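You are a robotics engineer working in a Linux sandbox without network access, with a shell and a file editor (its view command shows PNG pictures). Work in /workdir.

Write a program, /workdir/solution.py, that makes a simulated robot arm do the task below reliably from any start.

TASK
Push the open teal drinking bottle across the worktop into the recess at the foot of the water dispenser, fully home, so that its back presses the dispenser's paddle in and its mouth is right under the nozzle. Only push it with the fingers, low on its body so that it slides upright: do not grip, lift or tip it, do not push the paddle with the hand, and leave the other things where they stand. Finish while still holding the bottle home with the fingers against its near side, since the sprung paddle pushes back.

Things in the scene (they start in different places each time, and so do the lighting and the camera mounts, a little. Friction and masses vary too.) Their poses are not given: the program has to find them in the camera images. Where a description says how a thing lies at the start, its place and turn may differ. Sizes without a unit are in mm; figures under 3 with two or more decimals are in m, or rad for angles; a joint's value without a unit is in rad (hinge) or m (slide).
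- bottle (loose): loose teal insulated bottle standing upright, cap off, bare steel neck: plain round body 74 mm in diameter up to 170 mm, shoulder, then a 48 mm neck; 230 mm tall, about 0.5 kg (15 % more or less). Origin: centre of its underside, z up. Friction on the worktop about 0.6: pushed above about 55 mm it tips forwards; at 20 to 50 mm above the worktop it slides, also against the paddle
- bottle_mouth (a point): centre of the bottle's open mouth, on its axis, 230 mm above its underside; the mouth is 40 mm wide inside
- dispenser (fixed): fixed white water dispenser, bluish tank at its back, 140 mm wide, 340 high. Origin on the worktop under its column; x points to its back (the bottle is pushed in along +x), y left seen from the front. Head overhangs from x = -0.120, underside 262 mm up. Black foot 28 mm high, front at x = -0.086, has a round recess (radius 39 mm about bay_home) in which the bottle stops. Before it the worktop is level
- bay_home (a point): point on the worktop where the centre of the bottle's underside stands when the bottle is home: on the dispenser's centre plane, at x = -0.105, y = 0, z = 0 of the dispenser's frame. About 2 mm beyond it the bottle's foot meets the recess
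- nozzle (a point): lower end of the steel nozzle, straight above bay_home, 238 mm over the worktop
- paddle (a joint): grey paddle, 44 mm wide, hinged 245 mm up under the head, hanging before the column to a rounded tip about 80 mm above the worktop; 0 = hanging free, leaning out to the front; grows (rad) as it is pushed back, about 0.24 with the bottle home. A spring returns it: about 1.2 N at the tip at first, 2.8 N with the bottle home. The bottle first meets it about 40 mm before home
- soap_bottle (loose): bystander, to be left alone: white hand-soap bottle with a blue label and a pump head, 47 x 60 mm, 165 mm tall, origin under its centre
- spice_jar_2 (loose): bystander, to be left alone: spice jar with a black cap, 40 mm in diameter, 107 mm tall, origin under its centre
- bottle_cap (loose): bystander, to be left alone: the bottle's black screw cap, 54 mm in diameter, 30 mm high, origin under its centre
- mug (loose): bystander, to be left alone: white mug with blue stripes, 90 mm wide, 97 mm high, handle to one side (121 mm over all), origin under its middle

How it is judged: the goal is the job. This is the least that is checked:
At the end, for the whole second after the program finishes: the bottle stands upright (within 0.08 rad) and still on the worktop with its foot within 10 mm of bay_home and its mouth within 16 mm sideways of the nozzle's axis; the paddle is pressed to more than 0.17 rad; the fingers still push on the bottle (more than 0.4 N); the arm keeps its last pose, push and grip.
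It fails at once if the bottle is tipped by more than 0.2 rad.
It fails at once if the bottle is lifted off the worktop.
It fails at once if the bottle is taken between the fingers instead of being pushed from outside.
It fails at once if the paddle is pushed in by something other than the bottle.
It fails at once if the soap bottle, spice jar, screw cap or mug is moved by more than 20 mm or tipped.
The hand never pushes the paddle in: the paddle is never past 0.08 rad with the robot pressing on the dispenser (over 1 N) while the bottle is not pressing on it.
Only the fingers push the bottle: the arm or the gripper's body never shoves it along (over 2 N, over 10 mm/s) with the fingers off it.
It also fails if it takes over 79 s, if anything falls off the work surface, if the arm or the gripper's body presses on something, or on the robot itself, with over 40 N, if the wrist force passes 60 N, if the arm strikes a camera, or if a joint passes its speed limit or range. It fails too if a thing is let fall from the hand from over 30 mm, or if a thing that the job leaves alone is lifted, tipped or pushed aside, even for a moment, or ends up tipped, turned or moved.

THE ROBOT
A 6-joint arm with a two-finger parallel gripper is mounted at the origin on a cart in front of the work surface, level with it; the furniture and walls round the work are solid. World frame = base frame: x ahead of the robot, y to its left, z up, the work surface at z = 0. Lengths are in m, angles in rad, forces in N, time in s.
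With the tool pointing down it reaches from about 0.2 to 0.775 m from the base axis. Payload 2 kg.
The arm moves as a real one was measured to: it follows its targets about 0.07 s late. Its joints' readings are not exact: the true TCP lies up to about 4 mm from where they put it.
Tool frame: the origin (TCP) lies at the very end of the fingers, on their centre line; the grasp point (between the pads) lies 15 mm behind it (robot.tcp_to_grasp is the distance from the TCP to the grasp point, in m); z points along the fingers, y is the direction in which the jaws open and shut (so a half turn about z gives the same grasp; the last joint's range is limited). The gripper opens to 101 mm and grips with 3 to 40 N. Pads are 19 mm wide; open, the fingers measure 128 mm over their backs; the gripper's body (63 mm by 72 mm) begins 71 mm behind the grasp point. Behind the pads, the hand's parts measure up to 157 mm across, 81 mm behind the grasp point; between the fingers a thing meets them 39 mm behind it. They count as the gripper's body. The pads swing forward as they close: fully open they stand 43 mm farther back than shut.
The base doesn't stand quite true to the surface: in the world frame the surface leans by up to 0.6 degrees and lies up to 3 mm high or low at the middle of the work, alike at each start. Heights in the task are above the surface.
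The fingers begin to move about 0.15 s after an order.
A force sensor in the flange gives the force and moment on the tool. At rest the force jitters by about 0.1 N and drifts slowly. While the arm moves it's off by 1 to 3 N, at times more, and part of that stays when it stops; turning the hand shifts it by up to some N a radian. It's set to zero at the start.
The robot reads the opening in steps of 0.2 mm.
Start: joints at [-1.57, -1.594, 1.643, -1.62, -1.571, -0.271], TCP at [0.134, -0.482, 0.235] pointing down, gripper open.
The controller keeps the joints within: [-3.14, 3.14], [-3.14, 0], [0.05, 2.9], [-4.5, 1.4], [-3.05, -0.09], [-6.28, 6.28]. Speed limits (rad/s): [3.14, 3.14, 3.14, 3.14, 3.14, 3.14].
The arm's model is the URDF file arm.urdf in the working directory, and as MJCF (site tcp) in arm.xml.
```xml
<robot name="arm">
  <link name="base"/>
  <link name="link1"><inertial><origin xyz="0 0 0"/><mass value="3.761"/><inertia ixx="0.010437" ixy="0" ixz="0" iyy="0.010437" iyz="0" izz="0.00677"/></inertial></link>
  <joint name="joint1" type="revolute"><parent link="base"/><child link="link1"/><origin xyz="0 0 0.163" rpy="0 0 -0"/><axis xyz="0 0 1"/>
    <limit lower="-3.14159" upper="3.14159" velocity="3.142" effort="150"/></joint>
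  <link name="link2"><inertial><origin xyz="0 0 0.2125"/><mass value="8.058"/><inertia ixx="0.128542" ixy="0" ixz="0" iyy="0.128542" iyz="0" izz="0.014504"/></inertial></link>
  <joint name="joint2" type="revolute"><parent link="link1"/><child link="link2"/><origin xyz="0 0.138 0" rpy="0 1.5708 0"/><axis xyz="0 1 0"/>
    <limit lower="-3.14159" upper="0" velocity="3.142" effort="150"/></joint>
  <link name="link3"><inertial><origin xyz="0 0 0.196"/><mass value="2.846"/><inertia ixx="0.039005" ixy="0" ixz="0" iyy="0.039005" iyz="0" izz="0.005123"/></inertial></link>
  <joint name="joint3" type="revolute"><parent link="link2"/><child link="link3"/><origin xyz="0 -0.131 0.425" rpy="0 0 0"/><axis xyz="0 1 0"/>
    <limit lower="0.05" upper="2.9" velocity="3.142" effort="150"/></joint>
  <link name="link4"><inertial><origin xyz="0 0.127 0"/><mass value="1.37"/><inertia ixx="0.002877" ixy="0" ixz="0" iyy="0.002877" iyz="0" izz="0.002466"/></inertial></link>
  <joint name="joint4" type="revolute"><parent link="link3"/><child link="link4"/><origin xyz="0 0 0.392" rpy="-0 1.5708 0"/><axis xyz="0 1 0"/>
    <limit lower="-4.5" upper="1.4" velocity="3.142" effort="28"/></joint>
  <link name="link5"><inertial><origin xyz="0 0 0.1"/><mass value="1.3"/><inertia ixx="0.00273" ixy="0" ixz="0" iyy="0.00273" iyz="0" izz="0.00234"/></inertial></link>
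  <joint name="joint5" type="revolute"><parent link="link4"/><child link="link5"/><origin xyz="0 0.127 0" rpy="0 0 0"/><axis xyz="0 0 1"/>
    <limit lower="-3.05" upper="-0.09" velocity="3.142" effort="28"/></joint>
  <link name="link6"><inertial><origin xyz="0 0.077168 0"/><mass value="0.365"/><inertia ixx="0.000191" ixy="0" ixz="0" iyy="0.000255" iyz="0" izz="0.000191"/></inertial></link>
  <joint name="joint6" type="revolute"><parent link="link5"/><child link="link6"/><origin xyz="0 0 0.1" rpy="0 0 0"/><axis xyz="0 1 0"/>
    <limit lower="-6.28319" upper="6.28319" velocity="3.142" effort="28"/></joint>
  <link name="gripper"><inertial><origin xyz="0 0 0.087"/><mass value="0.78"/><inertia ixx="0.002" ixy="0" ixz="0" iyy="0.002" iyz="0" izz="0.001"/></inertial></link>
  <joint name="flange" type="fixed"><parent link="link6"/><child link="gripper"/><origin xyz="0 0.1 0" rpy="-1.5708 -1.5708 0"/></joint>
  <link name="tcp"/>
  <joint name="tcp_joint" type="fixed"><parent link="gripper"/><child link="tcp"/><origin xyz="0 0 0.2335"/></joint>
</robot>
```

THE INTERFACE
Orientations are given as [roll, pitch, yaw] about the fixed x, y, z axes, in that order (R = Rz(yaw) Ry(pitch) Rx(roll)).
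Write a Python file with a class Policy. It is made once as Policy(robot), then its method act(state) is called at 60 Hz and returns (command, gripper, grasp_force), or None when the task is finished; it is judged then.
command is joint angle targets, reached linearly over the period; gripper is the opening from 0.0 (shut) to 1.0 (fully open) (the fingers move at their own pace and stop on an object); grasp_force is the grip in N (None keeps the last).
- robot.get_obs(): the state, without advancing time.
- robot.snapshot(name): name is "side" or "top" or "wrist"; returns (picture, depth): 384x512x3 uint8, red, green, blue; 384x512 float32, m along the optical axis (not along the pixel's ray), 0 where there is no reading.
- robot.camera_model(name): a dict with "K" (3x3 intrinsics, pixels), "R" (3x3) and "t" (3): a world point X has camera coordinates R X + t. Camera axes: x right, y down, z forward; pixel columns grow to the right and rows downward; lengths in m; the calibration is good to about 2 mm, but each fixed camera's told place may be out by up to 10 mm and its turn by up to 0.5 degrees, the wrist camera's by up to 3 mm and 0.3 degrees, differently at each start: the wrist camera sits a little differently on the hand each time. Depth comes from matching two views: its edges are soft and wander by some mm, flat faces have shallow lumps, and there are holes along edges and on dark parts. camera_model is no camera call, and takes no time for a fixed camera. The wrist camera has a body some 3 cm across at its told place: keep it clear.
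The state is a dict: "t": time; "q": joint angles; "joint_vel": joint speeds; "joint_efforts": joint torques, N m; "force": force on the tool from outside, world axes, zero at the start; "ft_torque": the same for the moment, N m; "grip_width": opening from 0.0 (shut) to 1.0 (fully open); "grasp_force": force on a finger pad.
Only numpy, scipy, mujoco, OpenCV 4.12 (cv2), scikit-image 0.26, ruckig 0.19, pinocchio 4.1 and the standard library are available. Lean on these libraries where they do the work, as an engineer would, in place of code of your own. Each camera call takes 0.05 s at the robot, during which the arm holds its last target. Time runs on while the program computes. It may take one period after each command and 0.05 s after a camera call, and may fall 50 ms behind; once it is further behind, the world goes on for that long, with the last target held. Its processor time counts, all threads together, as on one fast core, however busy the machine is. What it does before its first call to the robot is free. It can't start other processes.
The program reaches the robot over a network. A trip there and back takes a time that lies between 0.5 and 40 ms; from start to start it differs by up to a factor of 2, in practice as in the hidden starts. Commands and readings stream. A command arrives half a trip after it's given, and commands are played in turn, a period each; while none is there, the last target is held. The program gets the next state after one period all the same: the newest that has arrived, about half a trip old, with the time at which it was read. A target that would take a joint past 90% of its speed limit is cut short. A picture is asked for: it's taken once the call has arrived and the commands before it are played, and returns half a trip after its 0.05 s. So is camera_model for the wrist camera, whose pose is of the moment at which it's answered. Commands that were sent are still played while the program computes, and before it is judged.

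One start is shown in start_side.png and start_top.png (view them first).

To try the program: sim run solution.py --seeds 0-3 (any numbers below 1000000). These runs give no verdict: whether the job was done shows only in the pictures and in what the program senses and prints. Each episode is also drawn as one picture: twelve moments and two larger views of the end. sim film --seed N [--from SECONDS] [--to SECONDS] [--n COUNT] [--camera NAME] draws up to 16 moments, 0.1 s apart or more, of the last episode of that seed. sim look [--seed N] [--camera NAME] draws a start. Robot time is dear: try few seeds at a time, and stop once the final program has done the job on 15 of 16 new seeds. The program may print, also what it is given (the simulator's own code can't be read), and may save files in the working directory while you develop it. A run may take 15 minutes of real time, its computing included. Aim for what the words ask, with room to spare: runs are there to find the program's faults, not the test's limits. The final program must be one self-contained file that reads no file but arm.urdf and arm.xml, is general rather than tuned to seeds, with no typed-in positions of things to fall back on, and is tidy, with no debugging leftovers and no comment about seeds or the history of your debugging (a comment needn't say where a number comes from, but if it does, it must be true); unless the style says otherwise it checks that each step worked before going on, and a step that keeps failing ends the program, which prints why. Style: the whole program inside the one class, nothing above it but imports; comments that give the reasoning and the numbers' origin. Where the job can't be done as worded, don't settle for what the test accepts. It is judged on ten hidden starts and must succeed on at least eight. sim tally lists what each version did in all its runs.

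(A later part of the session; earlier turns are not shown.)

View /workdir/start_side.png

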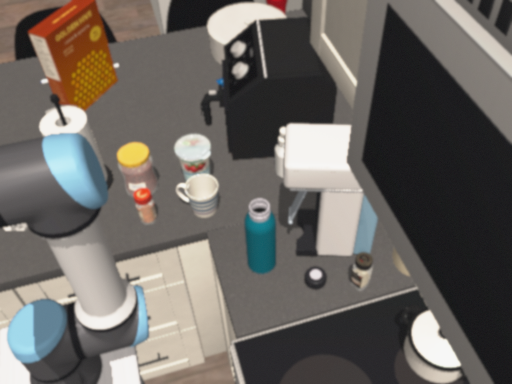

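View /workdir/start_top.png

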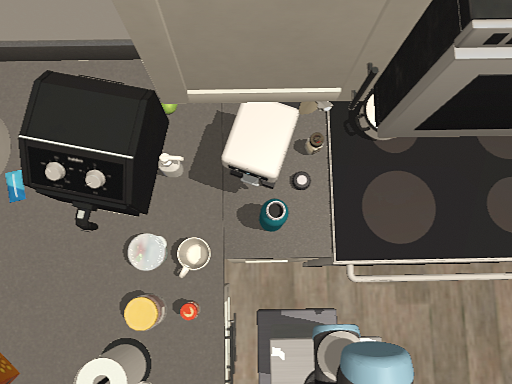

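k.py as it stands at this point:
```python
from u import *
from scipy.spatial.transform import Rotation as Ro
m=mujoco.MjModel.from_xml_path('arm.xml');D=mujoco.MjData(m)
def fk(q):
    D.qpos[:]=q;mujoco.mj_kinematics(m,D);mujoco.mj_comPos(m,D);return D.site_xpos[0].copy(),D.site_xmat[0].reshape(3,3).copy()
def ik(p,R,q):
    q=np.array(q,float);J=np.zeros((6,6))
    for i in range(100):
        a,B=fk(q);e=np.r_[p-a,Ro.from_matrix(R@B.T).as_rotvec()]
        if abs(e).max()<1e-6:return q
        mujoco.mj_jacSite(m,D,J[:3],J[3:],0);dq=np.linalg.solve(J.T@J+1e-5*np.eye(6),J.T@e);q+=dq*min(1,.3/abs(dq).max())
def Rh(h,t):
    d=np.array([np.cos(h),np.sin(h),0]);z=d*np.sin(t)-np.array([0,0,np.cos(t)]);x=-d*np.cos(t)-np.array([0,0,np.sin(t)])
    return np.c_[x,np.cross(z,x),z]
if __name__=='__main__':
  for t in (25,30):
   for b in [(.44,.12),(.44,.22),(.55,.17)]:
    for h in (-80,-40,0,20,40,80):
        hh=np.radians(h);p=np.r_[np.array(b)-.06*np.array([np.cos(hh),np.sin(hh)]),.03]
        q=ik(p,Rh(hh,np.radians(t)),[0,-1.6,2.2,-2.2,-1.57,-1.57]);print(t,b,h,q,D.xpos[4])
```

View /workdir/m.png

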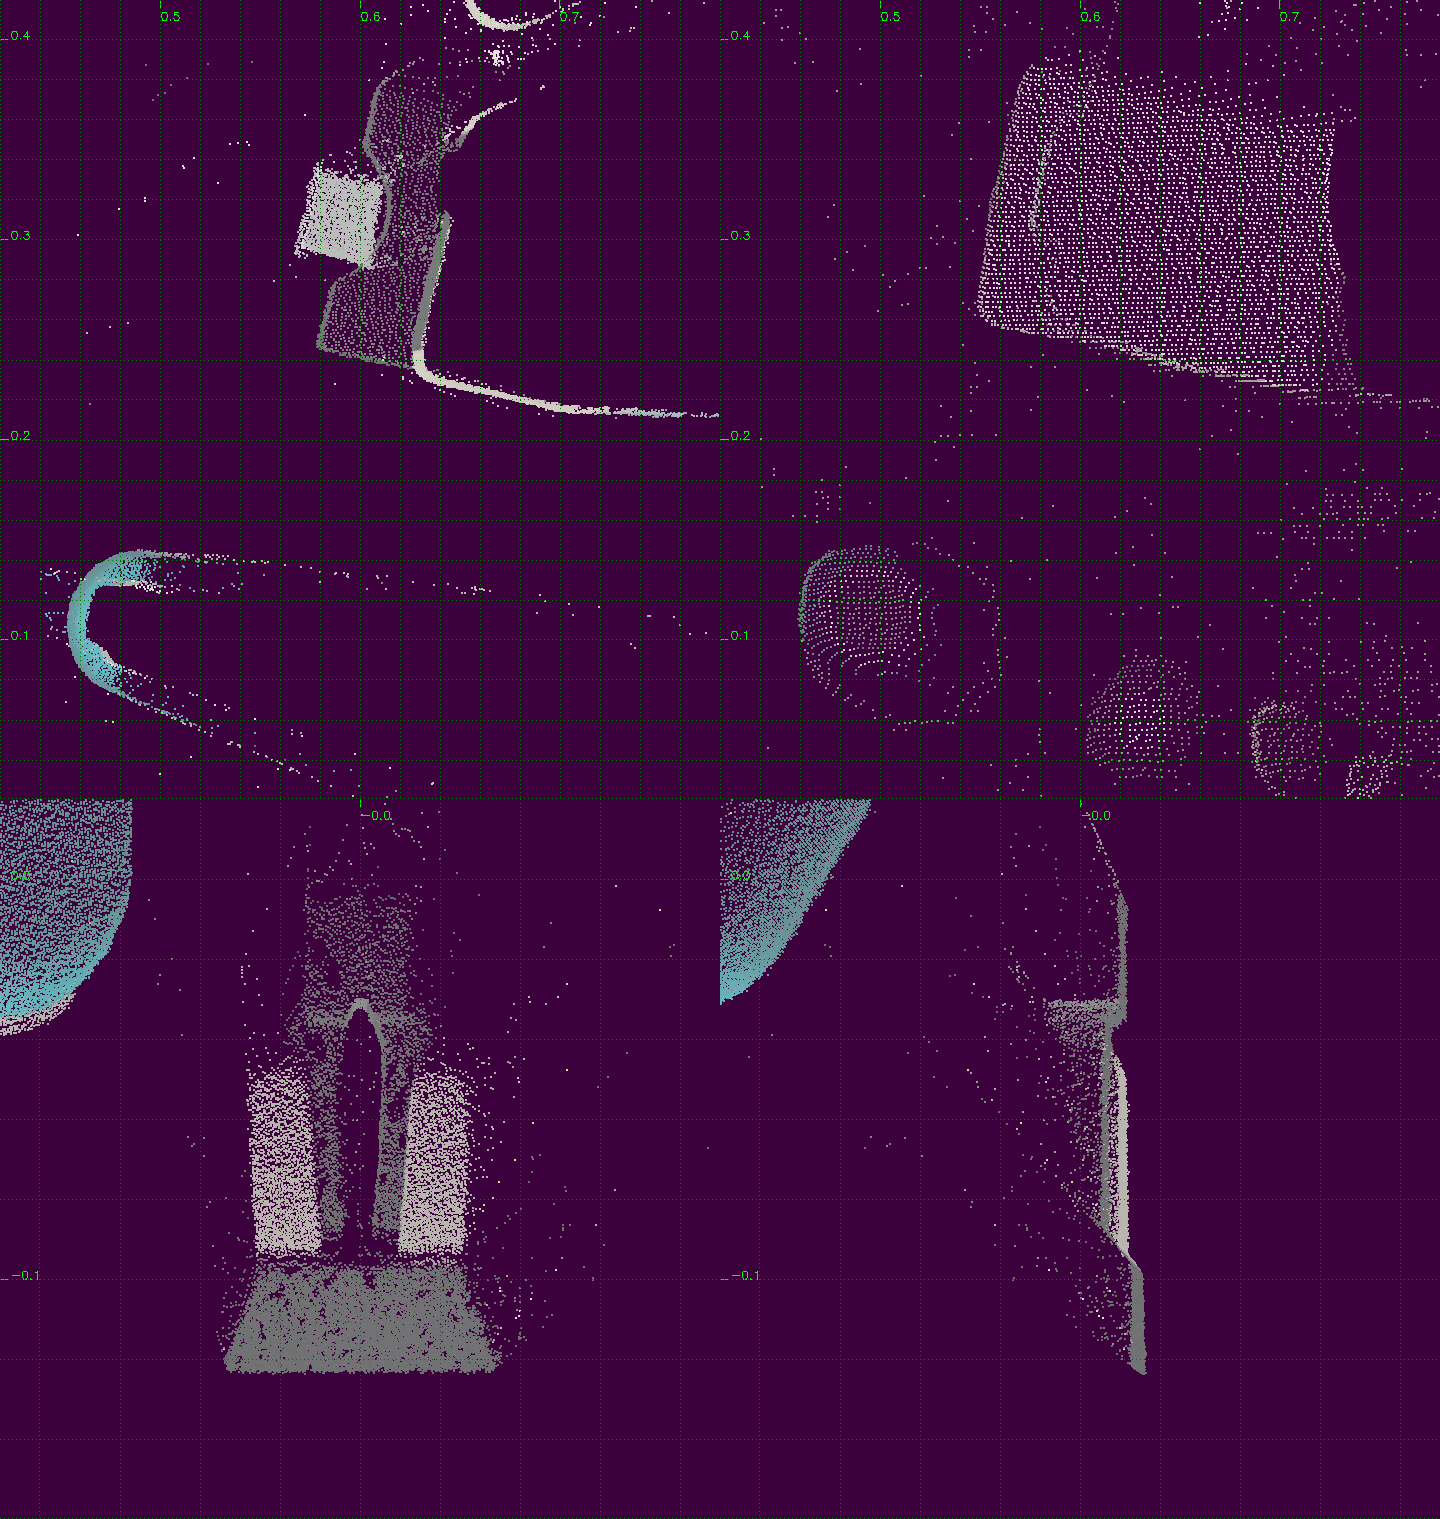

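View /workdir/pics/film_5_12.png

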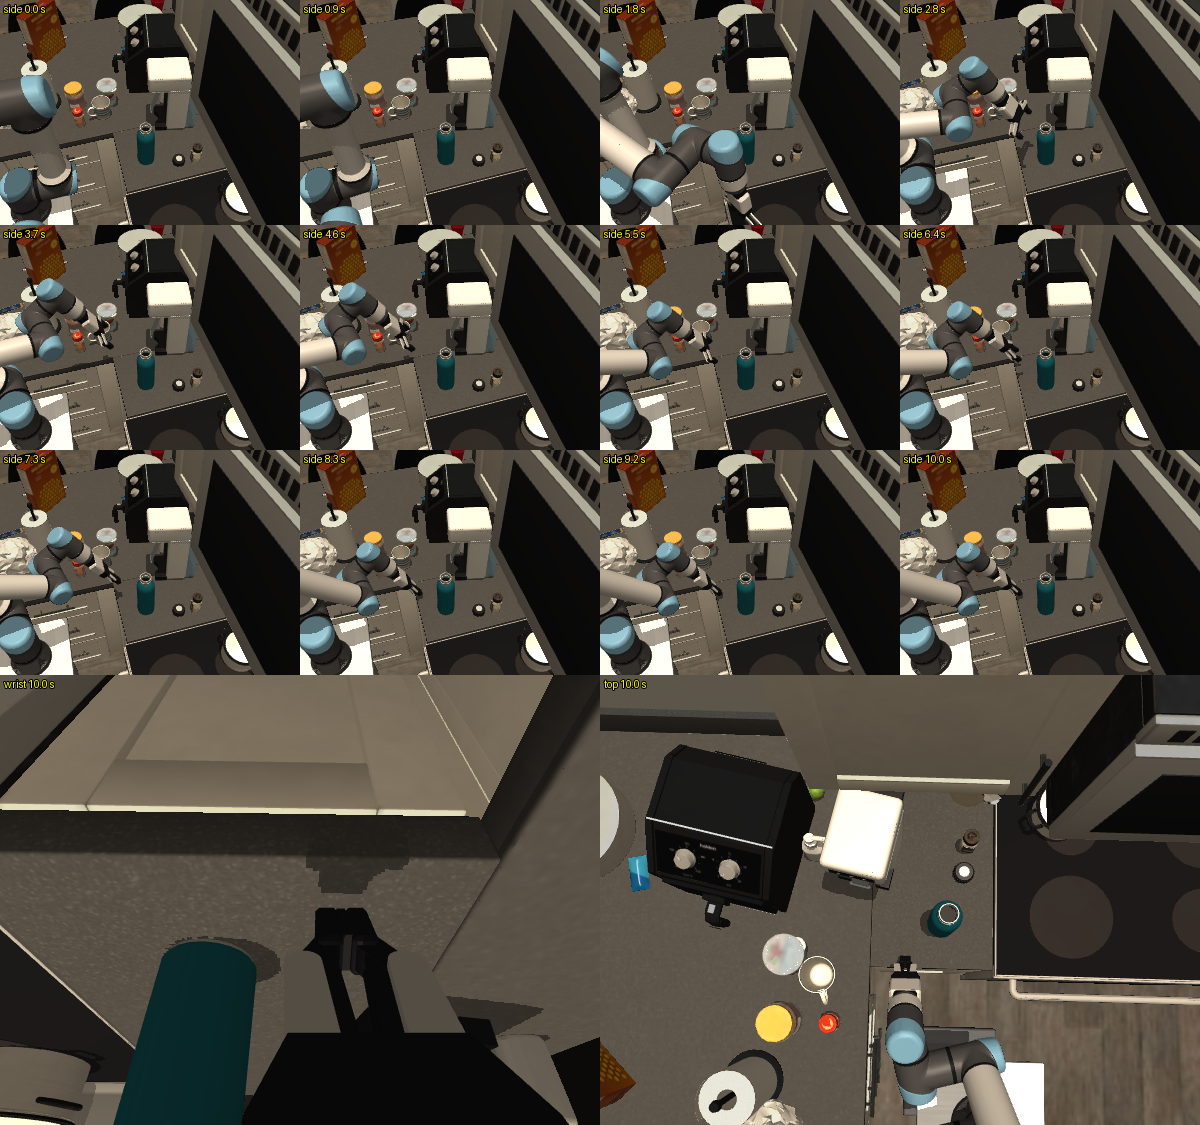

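```bash
cd /workdir; cat > b.py <<'E'
from k import *
exec(open('a.py').read().split("d=pickle")[0])
d=pickle.load(open('d/l1.pk','rb'));e=np.eye(3)
P,k,im=cloud(d['a']);P=P[k];C=im[k]//2+100
s=(abs(P[:,0]-.636)<.02)&(P[:,1]>.25)&(P[:,1]<.30)&(P[:,2]>.05)&(P[:,2]<.2)
a=np.polyfit(P[s,1],P[s,0],1);yaw=-np.arctan(a[0]);print(np.degrees(yaw))
t=(abs(P[:,2])<.01)&(P[:,0]>.42)&(P[:,0]<.58)&(P[:,1]>0)&(P[:,1]<.4);pl=np.linalg.lstsq(np.c_[P[t,:2],np.ones(t.sum())],P[t,2],rcond=None)[0];print(pl)
P[:,2]-=P[:,:2]@pl[:2]+pl[2]
R=Ro.from_euler('z',yaw).as_matrix();Q=(P-[.574,.316,0])@R
k=(abs(Q[:,1])<.09)&(Q[:,0]>-.03)&(Q[:,0]<.2)&(Q[:,2]>.006)
f=k&(Q[:,2]<.022)&(Q[:,1]<-.042)&(Q[:,1]>-.062)&(Q[:,0]<.04);fx=np.median(Q[f,0]);Q[:,0]-=fx-.019
f=k&(Q[:,2]>.1)&(Q[:,0]<.055);lo,hi=np.percentile(Q[f,1],[2,98]);print(lo,hi);Q[:,1]-=(lo+hi)/2
f&=abs(Q[:,1])<.015;print('paddle',np.polyfit(Q[f,2],Q[f,0],1))
f=k&(Q[:,2]>.05)&(Q[:,1]<-.02)&(Q[:,1]>-.05)&(Q[:,0]>.055);print('col',np.median(Q[f,0]))
f=k&(Q[:,2]>.05)&(Q[:,0]>.09)&(Q[:,0]<.13);print('side',np.median(Q[f,1]))
cv2.imwrite('m.png',np.hstack([ortho(Q[k],C[k],e[0],e[1],e[2],(-.04,.2),(-.12,.12),3000),ortho(Q[k],C[k],e[0],e[2],-e[1],(-.04,.2),(0,.24),3000)]))
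E
python3 b.py; for s in $(seq 23 70); do sim look --seed $s --camera top >/dev/null; done; python3 -c "
import cv2,numpy as np
im=[cv2.putText(cv2.imread(f'pics/look_{s+1}.png')[70:290,130:350].copy(),str(s),(5,20),0,.6,(0,255,0),2) for s in range(23,71)]
cv2.imwrite('m2.png',np.vstack([np.hstack(im[i:i+8]) for i in range(0,48,8)]))"
```

View /workdir/m.png

View /workdir/m2.png

```text
-12.834932663259492
[ 0.0109  0.0073 -0.0053]
-0.020940661553621728 0.02732525794860791
paddle [ 0.2675 -0.0219]
col 0.06614950474186501
side -0.07279614446160422
```

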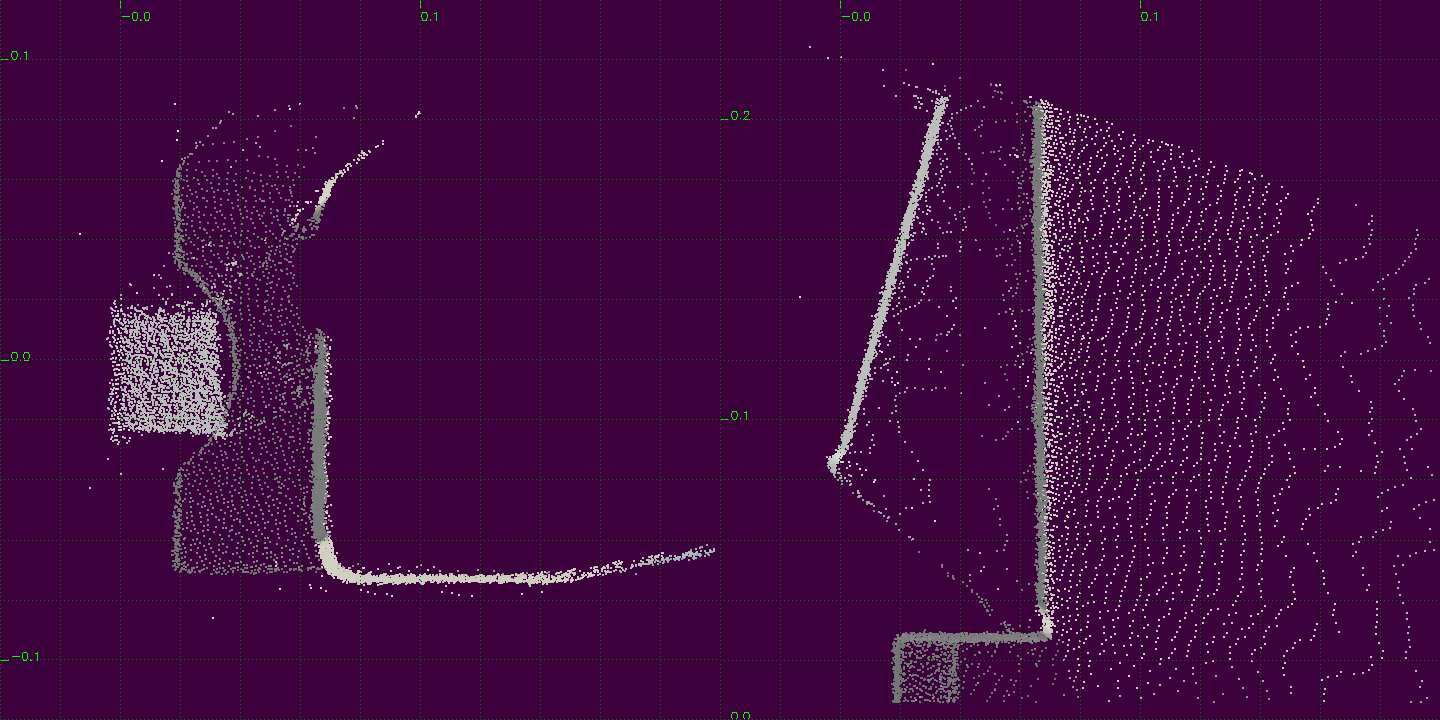

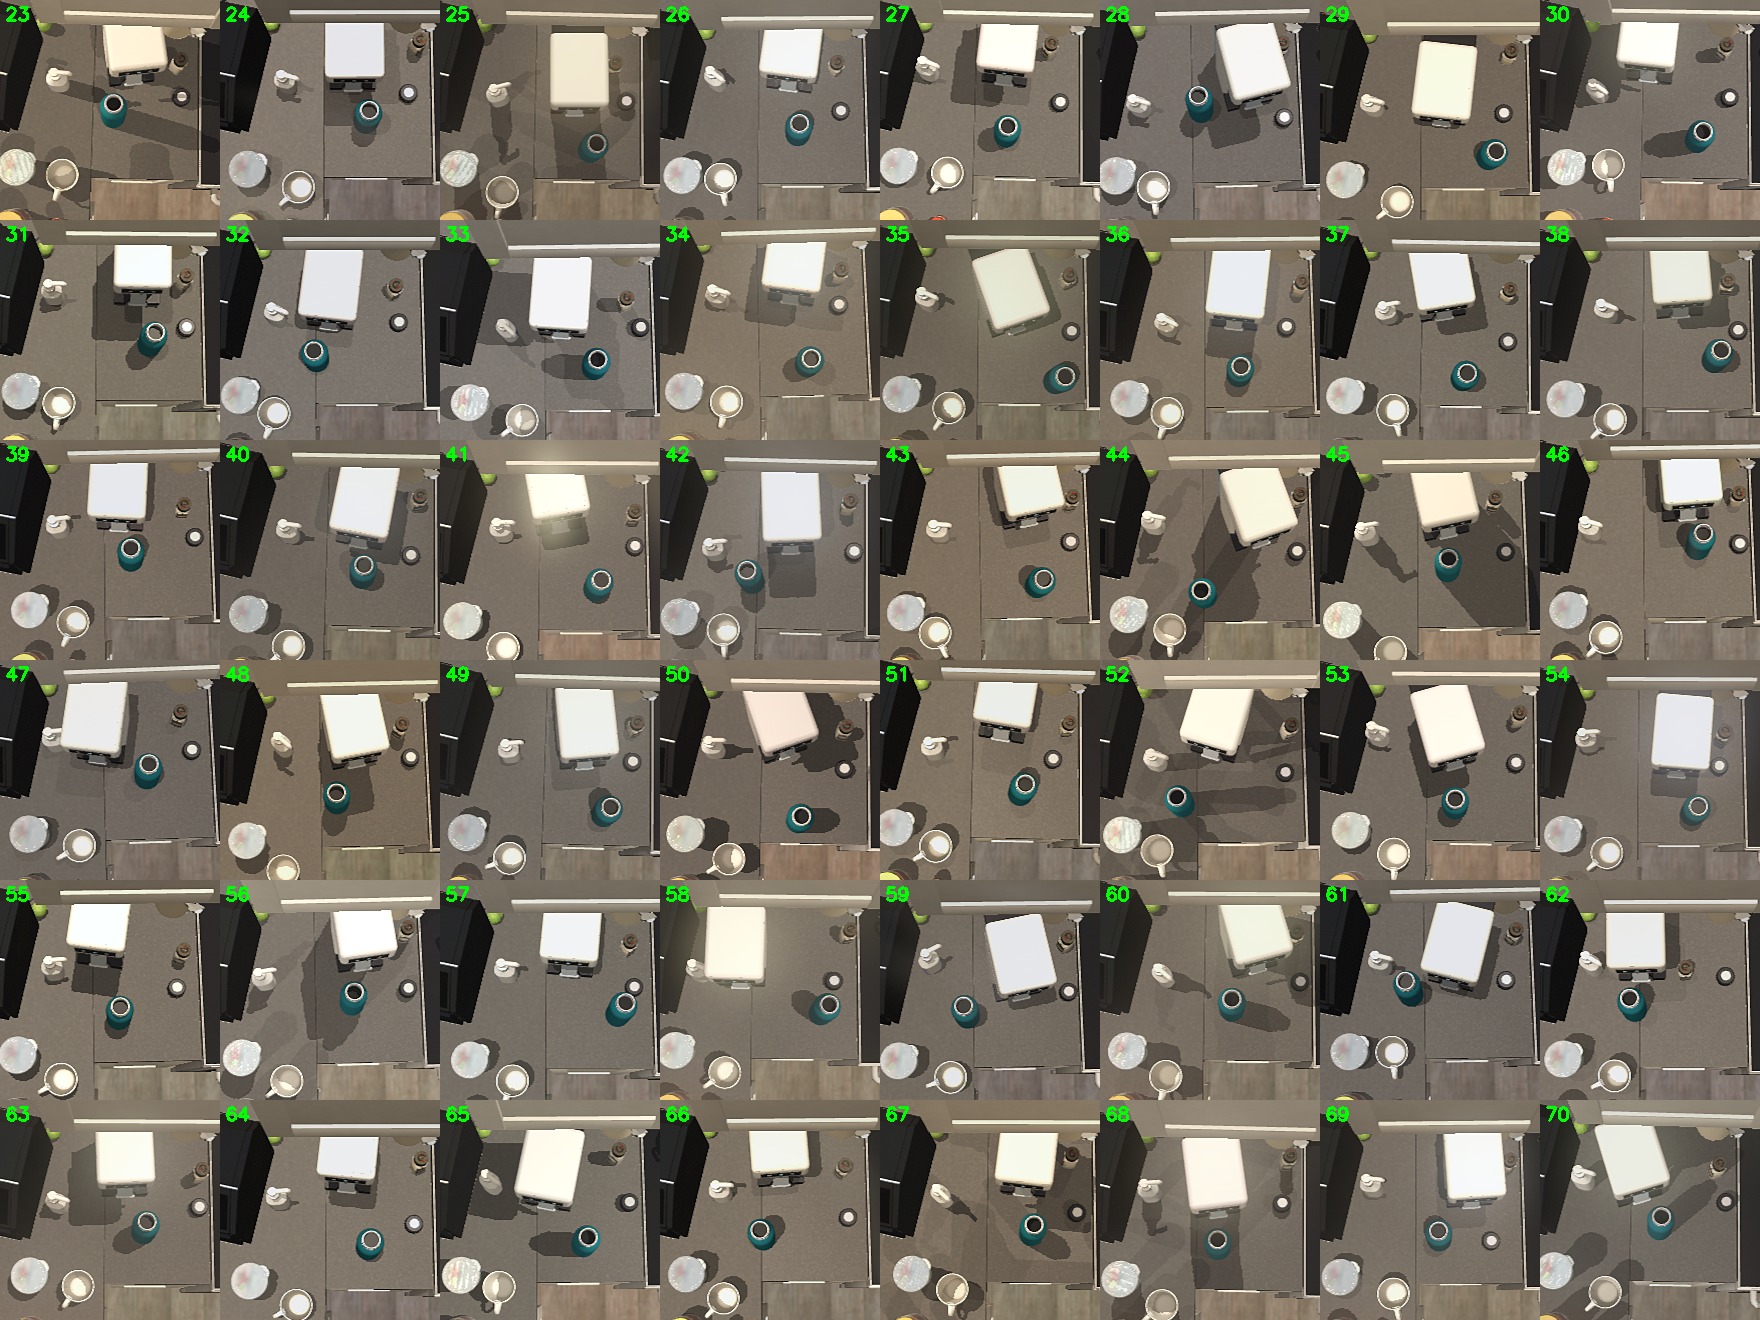

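```bash
cd /workdir; cat > solution.py <<'E'
import itertools

import cv2
import mujoco
import numpy as np
from scipy import ndimage
from scipy.optimize import least_squares
from scipy.spatial import cKDTree
from scipy.spatial.transform import Rotation


class Policy:
    """Pushes the bottle into the dispenser's bay with the shut fingertips.

    1. The top camera finds bottle, dispenser and clutter, to about a centimetre.
    2. Two wrist views measure where the bay lies from the bottle, to a millimetre or two.
    3. A bottle that stands off the dispenser's centre line is pushed onto it; back to 2.
    4. The bottle is pushed down the centre line, seated by force and held there.

    The bay frame has the dispenser's axes and its origin at bay_home. Units: m, rad, N, s.
    """

    class Failed(Exception):
        """A step did not work; the message says why."""

    DT = 1 / 60
    BOTTLE_R = 0.037

    # Dispenser in the bay frame. From the task:
    HALF_WIDTH, TOP_Z, HEAD_X, HEAD_Z = 0.070, 0.340, -0.015, 0.262
    FOOT_X, FOOT_Z, RECESS_R, PADDLE_HALF = 0.019, 0.028, 0.039, 0.022
    # Measured in wrist depth pictures; the free paddle's face is x = PADDLE_X0 + PADDLE_SLOPE z.
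    COLUMN_X, COLUMN_ROUND, FOOT_HALF = 0.067, 0.015, 0.067
    PADDLE_X0, PADDLE_SLOPE = -0.022, 0.268

    # The leaning fingertips touch 4 mm above the TCP: mid-way in the band of 20 to 50 mm in
    # which the bottle slides, and hardly above the foot, over which it could be levered.
    PUSH_Z = 0.030
    HOVER_Z = 0.275      # shut fingertips pass 45 mm over the bottle
    STANDOFF = 0.046     # bottle axis to TCP in contact: radius plus half a pad's width
    GAP = 0.014          # room to come down in: 4 mm arm error, 3 mm camera error, twice over
    STAGE = 0.055        # the bottle is lined up 15 mm before it meets the paddle
    STEP = 0.018         # push between two looks at the bottle
    BLOCKED = 14.0       # sliding takes 3 N, the paddle 3 N more, the sensor errs by up to 3 N
    HOLD = 11.0          # so this much force can only come from the recess

    def __init__(self, robot):
        self.robot = robot
        self.model = mujoco.MjModel.from_xml_path("arm.xml")
        self.data = mujoco.MjData(self.model)
        self.state = robot.get_obs()
        self.q = np.array(self.state["q"], float)
        self.opening = 1.0
        self.tare = np.zeros(3)
        self.steps = self.job()

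    def act(self, state):
        self.state = state
        try:
            next(self.steps)
        except StopIteration:
            return None
        except self.Failed as why:
            print(f"Gave up at {state['t']:.1f} s: {why}")
            return None
        return self.q.copy(), self.opening, 20.0

    # ------------------------------------------------------------------ the job

    def job(self):
        self.overview()
        for _ in range(4):
            yield from self.survey()
            x, y = self.to_bay(self.bottle)
            print(f"Bottle {-1e3 * x:.0f} mm before home, {1e3 * y:+.0f} mm off the centre line")
            # Steering while pushing takes out a few mm, and more over a longer run.
            if x < 0 and abs(y) < 0.004 + 0.12 * max(0.0, -x - self.STAGE):
                yield from self.push_home()
                return
            yield from self.line_up()
        raise self.Failed("the bottle would not line up with the dispenser")

    def line_up(self):
        """Pushes the bottle straight to a point on the centre line and lifts the hand away."""
        goals = [self.from_bay([-d, 0]) for d in self.STAGE + np.array([0, 0.01, 0.025, 0.04, 0.055])]
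        goal, self.lean = self.plan(goals)
        heading = self.bearing(goal - self.bottle)
        way = self.unit(heading)
        yield from self.come_down(heading)
        for _ in range(int((goal - self.bottle) @ way / self.STEP) + 6):
            left = (goal - self.bottle) @ way
            if left < 0.0015:
                break
            # Aiming past the goal keeps the heading steady over the last few mm.
            aim = self.bearing(goal + 0.04 * way - self.bottle, heading, 0.15)
            yield from self.push_step(aim, min(self.STEP, left))
        else:
            raise self.Failed("the bottle does not follow the fingers")
        tcp, turn = self.fk(self.q)
        tcp[:2] -= self.GAP * way
        yield from self.move_line(tcp, turn, 0.05)
        yield from self.move_line(self.hover_over(tcp), turn, 0.22)

    def push_home(self):
        """Pushes the bottle down the centre line, through the paddle, into the recess."""
        _, self.lean = self.plan([self.home], into_bay=True)
        yield from self.come_down(self.aim_home())
        for _ in range(int(-self.to_bay(self.bottle)[0] / self.STEP) + 6):
            left = -self.to_bay(self.bottle)[0] - 0.008   # the last 8 mm go by feel
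            if left < 0.003:
                break
            yield from self.push_step(self.aim_home(), min(self.STEP, left))
        else:
            raise self.Failed("the bottle does not follow the fingers")
        yield from self.seat()

    def aim_home(self):
        """Heading for a point of the centre line 35 mm ahead of the bottle."""
        ahead = self.from_bay([self.to_bay(self.bottle)[0] + 0.035, 0])
        return self.bearing(ahead - self.bottle, self.yaw, 0.2)

    def come_down(self, heading):
        """Puts the shut fingers behind the bottle, and zeroes the force there."""
        self.opening = 0.0
        turn = self.hand_turn(heading, self.lean)
        start = self.behind(self.bottle, heading, self.STANDOFF + self.GAP)
        yield from self.move_joints(self.ik(self.hover_over(start), turn))
        for _ in range(120):
            if self.state["grip_width"] < 0.02:
                break
            yield
        else:
            raise self.Failed("the fingers do not shut")
        self.tare = yield from self.mean_force(0.15)
        yield from self.move_line(start, turn, 0.16)
        yield from self.wait(0.15)
        self.tare = yield from self.mean_force(0.2)
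        # Seen from here the bottle shifts by the arm's and the camera's errors. The bay was
        # measured from the bottle, so it shifts along.
        surveyed = self.bottle
        self.track_bottle()
        shift = self.bottle - surveyed
        if np.linalg.norm(shift) > 0.010:
            raise self.Failed("the bottle is not where it was surveyed")
        self.home = self.home + shift

    def push_step(self, heading, length):
        """Moves the bottle by about length, with the fingers squarely behind it, and looks."""
        way = self.unit(heading)
        # At most the present distance, so that a step never pushes further than was asked.
        standoff = (self.bottle - self.fk(self.q)[0][:2]) @ way
        if standoff > self.STANDOFF + 0.007:
            standoff = self.STANDOFF + 0.004
        tcp = self.behind(self.bottle + length * way, heading, standoff)
        yield from self.move_line(tcp, self.hand_turn(heading, self.lean), 0.03)
        yield from self.wait(0.15)
        self.track_bottle()

    def seat(self):
        """Creeps on until the recess stops the bottle, and checks that it stays home."""
        tcp, turn = self.fk(self.q)
        way = np.append(self.unit(self.yaw), 0)
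        travel = 0.0
        for _ in range(3):
            while (self.state["force"] - self.tare) @ way > -self.HOLD:
                travel += 0.004 * self.DT
                if travel > 0.022:
                    raise self.Failed("no stop was felt where the recess should be")
                self.q = self.ik(tcp + travel * way, turn)
                yield
            yield from self.wait(0.5)
            push = -((yield from self.mean_force(0.3)) - self.tare) @ way
            if push > 0.8 * self.HOLD:
                break
        else:
            raise self.Failed("the push on the bottle does not last")
        self.track_bottle()
        x, y = self.to_bay(self.bottle)
        if np.hypot(x, y) > 0.007:
            raise self.Failed(f"the bottle jammed at ({1e3 * x:+.0f}, {1e3 * y:+.0f}) mm from home")
        print(f"Home to within ({1e3 * x:+.1f}, {1e3 * y:+.1f}) mm, held with {push:.1f} N")

    # ------------------------------------------------------------------ planning

    def plan(self, goals, into_bay=False):
        """The goal and the hand's lean (tilt, roll) that leave the most room.

        The hand tilts back, away from the tall bottle; much more than 26 degrees would fold the
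        elbow to its limit. Rolling about the push direction keeps the fingers' edge square to
        the bottle but swings hand and camera sideways, clear of the clutter.
        """
        hand = self.hand_spheres()
        body = np.array([[0, 0, z, self.BOTTLE_R] for z in np.arange(0.015, 0.2, 0.025)])
        options = []
        for goal in goals:
            heading = self.yaw if into_bay else self.bearing(goal - self.bottle)
            track = np.linspace(self.bottle, goal, 20)
            room = [self.room(body + [*p, 0, 0], not into_bay) for p in track]
            # The bottle may start close to something, but then must not get any closer.
            bottle_room = min(room) - min(room[0] - 0.002, 0.003)
            start = self.behind(self.bottle, heading, self.STANDOFF + self.GAP)
            end = self.behind(goal, heading, self.STANDOFF)
            corners = [self.hover_over(start), start, end] + ([] if into_bay else [self.hover_over(end)])
            path = np.vstack([np.linspace(a, b, 14) for a, b in zip(corners, corners[1:])])
            for tilt, roll in itertools.product(np.radians([26, 20]), np.radians([0, 12, -12, 24, -24, 33, -33])):
                turn = self.hand_turn(heading, (tilt, roll))
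                centres = (path[:, None] + hand[:, :3] @ turn.T).reshape(-1, 3)
                hand_room = self.room(np.column_stack([centres, np.tile(hand[:, 3], len(path))]), True)
                if hand_room > 0.003 and bottle_room > 0:
                    # Room counts up to what is ample; then a level hand and a short way win.
                    score = (min(hand_room, 0.025) + min(bottle_room, 0.008) - 0.008 * abs(roll)
                             + 0.01 * tilt - 0.04 * np.linalg.norm(goal - self.home))
                    options.append((score, hand_room, goal, (tilt, roll), corners, turn))
        for _, hand_room, goal, lean, corners, turn in sorted(options, key=lambda o: -o[0]):
            if all(self.solve_ik(p, turn) is not None for p in corners):
                print(f"Pushing {1e3 * np.linalg.norm(goal - self.bottle):.0f} mm, "
                      f"with {1e3 * hand_room:.0f} mm of room round the hand")
                return goal, lean
        raise self.Failed("there is no room to push the bottle without touching something else")

    def hand_spheres(self):
        """Rows (x, y, z, radius) in the tool frame that cover shut hand, wrist and camera."""
        tips = [[0, y, z, 0.011] for y in (-0.005, 0.005) for z in (-0.008, -0.024)]
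        links = [[0, y, z, 0.015] for y in (-0.015, 0.015) for z in (-0.045, -0.065, -0.085, -0.1)]
        body = [[0, 0, z, 0.040] for z in (-0.125, -0.16, -0.195, -0.23)]
        wrist = [[0, 0, z, 0.055] for z in (-0.28, -0.335)]
        return np.array(tips + links + body + wrist + [[*self.camera_in_tool, 0.022]])

    def room(self, spheres, mind_dispenser):
        """Least gap between the spheres and the surroundings, up to 40 mm."""
        centres, radii = spheres[:, :3], spheres[:, 3]
        gaps = self.clutter.query(centres, distance_upper_bound=0.1)[0]
        if mind_dispenser:
            p = np.column_stack([self.to_bay(centres[:, :2]), centres[:, 2]])
            w, back = self.HALF_WIDTH, 0.3
            for low, high in (([self.FOOT_X, -w, 0], [back, w, self.FOOT_Z]),
                              ([self.COLUMN_X, -w, 0], [back, w, self.TOP_Z]),
                              ([self.HEAD_X, -w, self.HEAD_Z], [back, w, self.TOP_Z]),
                              ([-0.003, -self.PADDLE_HALF, 0.08], [back, self.PADDLE_HALF, self.HEAD_Z])):
                gaps = np.minimum(gaps, np.linalg.norm(p - np.clip(p, low, high), axis=1))
        return min(0.04, (gaps - radii).min())

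    def behind(self, bottle, heading, distance):
        """TCP position at pushing height, the given distance behind the bottle's axis."""
        xy = bottle - distance * self.unit(heading)
        return np.append(xy, self.worktop @ [*xy, 1] + self.PUSH_Z)

    def hover_over(self, tcp):
        """Point above tcp, drawn back from the dispenser's head and the cupboards over it."""
        x, y = self.to_bay(tcp[:2])
        return np.append(self.from_bay([min(x, -0.13), y]), self.HOVER_Z)

    # ------------------------------------------------------------------ perception

    def overview(self):
        """Rough bottle and dispenser poses and the clutter, from the top camera."""
        points, rgb, valid, _ = self.view("top")
        near = valid & (np.linalg.norm(points[..., :2], axis=-1) < 0.9)
        plane = self.fit_worktop(points[near])
        z = points[..., 2] = points[..., 2] - points[..., :2] @ plane[:2] - plane[2]

        # The bottle is the largest teal patch at its height; its top is centred on its axis.
        teal = self.largest(near & self.is_teal(rgb) & (z > 0.03) & (z < 0.25))
        if teal.sum() < 40:
            raise self.Failed("the top camera does not see the bottle")
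        around = np.linalg.norm(points[..., :2] - np.median(points[teal][:, :2], 0), axis=-1) < 0.055
        top = self.largest(near & ndimage.binary_dilation(teal, iterations=10) & around & (z > 0.19) & (z < 0.25))
        self.bottle = np.median(points[top if top.sum() > 30 else teal][:, :2], 0)

        # The dispenser is the largest pale patch at its height. Its back may be hidden by the
        # cupboard, so only front and sides are used; the front is the side facing the robot.
        lid = near & (abs(z - self.TOP_Z) < 0.022) & (rgb.min(-1) > 90)
        lid = self.largest(ndimage.binary_opening(lid, iterations=2))
        if lid.sum() < 600:
            raise self.Failed("the top camera does not see the dispenser")
        outline = points[lid][:, :2]
        angle = np.radians(cv2.minAreaRect(outline.astype(np.float32))[2])
        self.yaw = (angle + np.pi / 4) % (np.pi / 2) - np.pi / 4
        self.home = np.zeros(2)
        low, high = np.percentile(self.to_bay(outline), [1, 99], axis=0)
        self.home = self.from_bay([low[0] - self.HEAD_X, (low[1] + high[1]) / 2])

        # Seen from above, things on the worktop count as solid down to it; the cupboards do not.
        # The arm itself, which starts on the right of its base, is left out.
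        arm = (points[..., 0] < 0.25) & (points[..., 1] < 0.15)
        seen = self.others(points[near & ~arm & (z > 0.015) & (z < 0.75) & self.is_smooth(points, valid, 0.03)], 0.012)
        standing = seen[seen[:, 2] < 0.35]
        below = [standing[standing[:, 2] > h] * [1, 1, 0] + [0, 0, h] for h in np.arange(0.01, 0.35, 0.01)]
        self.top_clutter = self.thin(np.vstack([seen, *below]))
        self.top_bottle = self.bottle
        self.wrist_clutter = []

    def survey(self):
        """Measures worktop, bottle and dispenser with the wrist camera, from left and right.

        Each view sees past the bottle to one side of the column, which fixes the centre line.
        Bottle and bay come from the same picture, so the camera's error drops out between them.
        """
        self.opening = 1.0   # shut fingers would hide the bay
        headings = [self.yaw / 2 + 0.45, self.yaw / 2 - 0.45]
        poses = [self.ik(np.append(self.home - 0.21 * self.unit(h), self.HOVER_Z), self.hand_turn(h, (0.5, 0)))
                 for h in headings]
        found = []
        for q in sorted(poses, key=lambda q: abs(q - self.q).max()):
            yield from self.move_joints(q)
            yield from self.wait(0.25)
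            found.append(self.measure())
        bottles, homes, yaws, planes = map(np.array, zip(*found))
        if np.linalg.norm(np.diff(homes - bottles, axis=0)) > 0.008 or np.ptp(yaws) > 0.05:
            raise self.Failed("the two wrist views disagree about the dispenser")
        self.bottle, self.home, self.yaw, self.worktop = (a.mean(0) for a in (bottles, homes, yaws, planes))
        if self.top_bottle is not None:
            # The first survey also tells how far the top camera is out.
            self.top_clutter[:, :2] += self.bottle - self.top_bottle
            self.top_bottle = None
        self.clutter = cKDTree(np.vstack([self.top_clutter, *self.wrist_clutter]))

    def measure(self):
        """Bottle, home, dispenser yaw and worktop plane from one wrist picture."""
        points, rgb, valid, eye = self.view("wrist")
        tcp, turn = self.fk(self.q)
        self.camera_in_tool = (eye - tcp) @ turn
        smooth = self.is_smooth(points, valid, 0.008)
        near = smooth & (np.linalg.norm(points[..., :2] - self.home, axis=-1) < 0.35)
        near &= np.linalg.norm(points - eye, axis=-1) > 0.22   # beyond the fingers
        points, rgb = points[near], rgb[near]
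        plane = self.fit_worktop(points[np.linalg.norm(points[:, :2] - self.from_bay([-0.08, 0]), axis=1) < 0.15])
        points[:, 2] -= points[:, :2] @ plane[:2] + plane[2]
        self.bottle = self.fit_bottle(points[self.is_teal(rgb)], eye, 0.04)
        self.home, self.yaw = self.fit_dispenser(points[np.linalg.norm(points[:, :2] - self.bottle, axis=1) > 0.045])
        self.wrist_clutter.append(self.thin(self.others(points[points[:, 2] > 0.015], 0.008)))
        return self.bottle, self.home, self.yaw, plane

    def track_bottle(self):
        """Updates the bottle's position from the wall that shows below and beside the fingers."""
        points, rgb, valid, eye = self.view("wrist")
        points = points[ndimage.binary_erosion(self.is_teal(rgb), iterations=2) & self.is_smooth(points, valid, 0.005)]
        points[:, 2] -= points[:, :2] @ self.worktop[:2] + self.worktop[2]
        self.bottle = self.fit_bottle(points, eye, 0.04)

    def fit_bottle(self, points, eye, reach):
        """Axis of the bottle's round body, within reach of where it was last seen."""
        close = np.linalg.norm(points[:, :2] - self.bottle, axis=1) < self.BOTTLE_R + reach
        wall = points[close & (points[:, 2] > 0.005) & (points[:, 2] < 0.16), :2]
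        if len(wall) < 150:
            raise self.Failed("the wrist camera does not see the bottle")
        wall = wall[::len(wall) // 1500 + 1]
        middle = np.median(wall, 0)
        guess = middle + 0.8 * self.BOTTLE_R * self.unit(self.bearing(middle - eye[:2]))
        fit = least_squares(lambda c: np.linalg.norm(wall - c, axis=1) - self.BOTTLE_R, guess,
                            loss="cauchy", f_scale=0.001, x_scale=0.01)
        if np.median(abs(fit.fun)) > 0.002:
            raise self.Failed("the teal thing in view is not an upright bottle")
        return fit.x

    def fit_dispenser(self, points):
        """Home and yaw that lay the outlines of foot, column and paddle onto the points."""
        x, y = self.to_bay(points[:, :2]).T
        z = points[:, 2]
        upright = ((z > 0.006) & (z < self.FOOT_Z - 0.006)) | ((z > self.FOOT_Z + 0.008) & (z < 0.23))
        points = points[upright & (x > -0.025) & (x < 0.135) & (abs(y) < self.HALF_WIDTH + 0.02)]
        if len(points) < 400:
            raise self.Failed("the wrist camera does not see the dispenser")
        points = points[::len(points) // 3000 + 1]
        z = points[:, 2]

        def corner(dx, dy, radius):
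            dx, dy = dx + radius, dy + radius
            return np.hypot(np.maximum(dx, 0), np.maximum(dy, 0)) + np.minimum(np.maximum(dx, dy), 0) - radius

        def distance(pose):
            offset = points[:, :2] - pose[:2]
            x, y = offset @ self.unit(pose[2]), abs(offset @ self.unit(pose[2] + np.pi / 2))
            foot = np.maximum(corner(self.FOOT_X - x, y - self.FOOT_HALF, 0), self.RECESS_R - np.hypot(x, y))
            column = corner(self.COLUMN_X - x, y - self.HALF_WIDTH, self.COLUMN_ROUND)
            paddle = np.hypot(x - self.PADDLE_X0 - self.PADDLE_SLOPE * z, np.maximum(y - self.PADDLE_HALF, 0))
            lower = np.where((z < self.FOOT_Z) & (x < self.COLUMN_X), foot, column)
            return np.where((z > 0.075) & (paddle < abs(column)), paddle, lower)

        pose = np.append(self.home, self.yaw)
        for scale in (0.006, 0.001):
            fit = least_squares(distance, pose, loss="cauchy", f_scale=scale, x_scale=[0.01, 0.01, 0.1])
            pose = fit.x
        if np.median(abs(fit.fun)) > 0.002:
            raise self.Failed("the dispenser's shape does not fit the wrist picture")
        return pose[:2], pose[2]

    def fit_worktop(self, points):
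        """(a, b, c) of the plane z = a x + b y + c through the points near z = 0."""
        plane = np.zeros(3)
        rows = np.column_stack([points[:, :2], np.ones(len(points))])
        for band in (0.03, 0.012, 0.005, 0.003):
            on = abs(rows @ plane - points[:, 2]) < band
            if on.sum() < 500:
                raise self.Failed("the worktop is not in view")
            plane = np.linalg.lstsq(rows[on], points[on, 2], rcond=None)[0]
        return plane

    def others(self, points, margin):
        """The points that belong to neither bottle nor dispenser."""
        x, y = self.to_bay(points[:, :2]).T
        bottle = np.linalg.norm(points[:, :2] - self.bottle, axis=1) < self.BOTTLE_R + margin
        dispenser = (x > self.HEAD_X - margin) & (abs(y) < self.HALF_WIDTH + margin) & (points[:, 2] < 0.4)
        return points[~bottle & ~dispenser]

    def view(self, camera):
        """World point and colour of each pixel, which have depth, and the camera's place."""
        rgb, depth = self.robot.snapshot(camera)
        model = self.robot.camera_model(camera)
        k, r, t = (np.asarray(model[key]) for key in "KRt")
        v, u = np.indices(depth.shape)
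        rays = np.stack([(u - k[0, 2]) / k[0, 0], (v - k[1, 2]) / k[1, 1], np.ones(depth.shape)], -1)
        return (rays * depth[..., None] - t) @ r, rgb, depth > 0, -t @ r

    @staticmethod
    def is_smooth(points, valid, jump):
        """Pixels within jump of their neighbours: not the smear that trails from depth edges."""
        down, across = (np.linalg.norm(d, axis=-1) for d in np.gradient(points, axis=(0, 1)))
        return valid & (np.maximum(down, across) < jump)

    @staticmethod
    def is_teal(rgb):
        """By ratios, so that it holds in shade: little red, and about as much blue as green."""
        r, g, b = np.moveaxis(rgb.astype(np.float32), -1, 0)
        return (r < 0.72 * g - 4) & (b > 0.7 * g) & (b < 1.45 * g)

    @staticmethod
    def largest(mask):
        labels, count = ndimage.label(mask)
        return labels == 1 + np.bincount(labels[mask])[1:].argmax() if count else mask

    @staticmethod
    def thin(points):
        """One point for each 4 mm cell."""
        cells = np.round(points / 0.004).astype(np.int64) @ [1, 1 << 12, 1 << 24]
        return points[np.unique(cells, return_index=True)[1]]

    # ------------------------------------------------------------------ motion

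    def move_joints(self, goal):
        """Joint-space move above the clutter; peaks at 1.7 rad/s, about half the limit."""
        start = self.q
        for s in self.ease(0.4 + abs(goal - start).max() / 1.1):
            self.q = start + s * (goal - start)
            yield

    def move_line(self, goal, turn, speed):
        """Straight TCP move at the given mean speed, which stops on an unexpected force."""
        start, start_turn = self.fk(self.q)
        swing = Rotation.from_matrix(turn @ start_turn.T).as_rotvec()
        for s in self.ease(max(0.3, np.linalg.norm(goal - start) / speed, np.linalg.norm(swing) / 0.4)):
            if np.linalg.norm(self.state["force"] - self.tare) > self.BLOCKED:
                raise self.Failed("the hand or the bottle ran into something")
            self.q = self.ik(start + s * (goal - start), Rotation.from_rotvec(s * swing).as_matrix() @ start_turn)
            yield

    def ease(self, duration):
        """Minimum-jerk progress from 0 to 1, one value a period."""
        u = np.linspace(0, 1, int(duration / self.DT) + 2)[1:]
        return u ** 3 * (10 - 15 * u + 6 * u ** 2)

    def wait(self, duration):
        for _ in range(round(duration / self.DT)):
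            yield

    def mean_force(self, duration):
        readings = []
        for _ in self.wait(duration):
            yield
            readings.append(self.state["force"])
        return np.mean(readings, axis=0)

    # ------------------------------------------------------------------ geometry

    def fk(self, q):
        self.data.qpos[:] = q
        mujoco.mj_kinematics(self.model, self.data)
        site = self.data.site("tcp")
        return site.xpos.copy(), site.xmat.reshape(3, 3).copy()

    def ik(self, tcp, turn):
        q = self.solve_ik(tcp, turn)
        if q is None:
            raise self.Failed("a pose is out of the arm's reach")
        return q

    def solve_ik(self, tcp, turn):
        """Damped Newton steps; None if they fail or end within 0.1 rad of a joint limit."""
        q = self.q.copy()
        if abs(self.fk(q)[1] - turn).max() > 0.2:
            # Elbow up, hand down; the last joint near -pi leaves half a turn free either way.
            q = np.array([0.1, -1.5, 2.2, -2.4, -1.57, -np.pi - self.bearing(-turn[:2, 0])])
        jacobian = np.zeros((6, 6))
        for _ in range(60):
            now, now_turn = self.fk(q)
            error = np.append(tcp - now, Rotation.from_matrix(turn @ now_turn.T).as_rotvec())
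            if abs(error).max() < 1e-6:
                low, high = self.model.jnt_range.T
                return q if np.all((q > low + 0.1) & (q < high - 0.1)) else None
            mujoco.mj_comPos(self.model, self.data)
            mujoco.mj_jacSite(self.model, self.data, jacobian[:3], jacobian[3:], self.model.site("tcp").id)
            step = np.linalg.solve(jacobian.T @ jacobian + 1e-5 * np.eye(6), jacobian.T @ error)
            q += step * min(1.0, 0.3 / abs(step).max())
        return None

    @staticmethod
    def hand_turn(heading, lean):
        """Fingers down and towards heading, with the camera behind them, looking forwards."""
        tilt, roll = lean
        return Rotation.from_euler("ZXY", [heading, roll, np.pi - tilt]).as_matrix()

    def to_bay(self, xy):
        return (np.asarray(xy) - self.home) @ np.column_stack([self.unit(self.yaw), self.unit(self.yaw + np.pi / 2)])

    def from_bay(self, xy):
        return self.home + xy[0] * self.unit(self.yaw) + xy[1] * self.unit(self.yaw + np.pi / 2)

    @staticmethod
    def unit(angle):
        return np.array([np.cos(angle), np.sin(angle)])

    @staticmethod
    def bearing(vector, about=0.0, limit=np.pi):
        """Direction of vector, kept within limit of the angle about."""
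        off = (np.arctan2(vector[1], vector[0]) - about + np.pi) % (2 * np.pi) - np.pi
        return about + np.clip(off, -limit, limit)
E
cat > dbg_tail.py <<'E'

import pickle, glob, time
Base=Policy
class Policy(Base):
    def __init__(s,robot):
        s.log=dict(v=[],f=[]);s.n=len(glob.glob('d/r*'));print('log',s.n);super().__init__(robot)
    def view(s,c):
        rgb,depth=s.robot.snapshot(c);m=s.robot.camera_model(c);s.log['v'].append((c,((rgb,depth),m),s.q.copy(),s.state['t']))
        class R:
            snapshot=lambda n:(rgb,depth)
            camera_model=lambda n:m
        r=s.robot;s.robot=R;o=super().view(c);s.robot=r;return o
    def overview(s):
        super().overview();print('top',(s.bottle*1e3).round(1),(s.home*1e3).round(1),round(np.degrees(s.yaw),1))
    def measure(s):
        o=super().measure();print(' view t%.1f'%s.state['t'],(o[0]*1e3).round(1),(o[1]*1e3).round(1),'rel',((o[1]-o[0])*1e3).round(1),round(np.degrees(o[2]),1),round(1e3*o[3]@[*o[0],1],1));return o
    def plan(s,*a,**k):
        o=super().plan(*a,**k);print(' lean',np.degrees(o[1]).round(),'goal',(s.to_bay(o[0])*1e3).round(),'hd',round(np.degrees(s.bearing(o[0]-s.bottle))));return o
    def track_bottle(s):
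        b=s.bottle;super().track_bottle();p,R=s.fk(s.q);h=s.bearing([R[1,1],-R[0,1]]);B=np.c_[s.unit(h),s.unit(h+np.pi/2)]
        if VERB: print('  t%.1f'%s.state['t'],'bay',(s.to_bay(s.bottle)*1e3).round(1),'moved',((s.bottle-b)@B*1e3).round(1),'off',((s.bottle-p[:2])@B*1e3).round(1),'F',((s.state['force']-s.tare)[:2]@B).round(1),round((s.state['force']-s.tare)[2],1))
    def act(s,st):
        o=super().act(st);s.log['f'].append(np.r_[st['t'],st['q'],st['force']-s.tare,s.q])
        if o is None:
            if not hasattr(s,'end'):
                s.log['home']=(s.home,s.yaw);s.end=1;s.view('side');s.view('top')
            pickle.dump(s.log,open(f'd/r{s.n}.pk','wb'))
        return o
E
cat > mk.sh <<'E'
(cat solution.py; echo "VERB=${1:-1}"; cat dbg_tail.py) > dbg.py
E
cat > t.py <<'E'
from k import *
from solution import Policy
print(Policy.hand_turn(.3,(.5,0))-Rh(.3,.5))
for f in ['s0','s1','s2','l0','l1']:
    d=pickle.load(open(f'd/{f}.pk','rb'))
    class R:
        get_obs=lambda:dict(q=d.get('qa',np.zeros(6)))
        snapshot=lambda n:d[{'wrist':'a'}.get(n,n)][0]
        camera_model=lambda n:d[{'wrist':'a'}.get(n,n)][1]
    p=Policy(R);p.overview();print(f,p.bottle,p.home,np.degrees(p.yaw),len(p.top_clutter))
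    if f[0]=='l':
        o=p.measure();print(o,np.degrees(o[2]));p.worktop=o[3]
        for k in 'bcd':
            d['a']=d[k];p.track_bottle();print(p.bottle)
E
python3 t.py
```

```text
[[ 0.  0.  0.]
 [ 0. -0.  0.]
 [ 0.  0.  0.]]
s0 [0.5528 0.1909] [0.6187 0.2366] 6.226706504821777 108210
s1 [0.4728 0.182 ] [0.5784 0.2134] -14.340812683105467 104746
s2 [0.4758 0.1221] [0.5834 0.1979] 6.064930438995361 110527
l0 [0.5505 0.1926] [0.6193 0.2371] 5.13787031173706 108746
(array([0.5615, 0.1755]), array([0.6285, 0.221 ]), np.float64(0.09967934396766759), array([ 0.0112,  0.0073, -0.0052])) 5.711205713980175
[0.5619 0.1753]
[0.5622 0.1747]
[0.5615 0.1761]
l1 [0.487  0.1191] [0.5736 0.3217] -12.035766601562495 105849
(array([0.4925, 0.1074]), array([0.5752, 0.3166]), np.float64(-0.2292625608374492), array([ 0.0107,  0.0077, -0.0054])) -13.13577713634711
[0.4931 0.1069]
[0.4928 0.1068]
[0.4934 0.1065]
```

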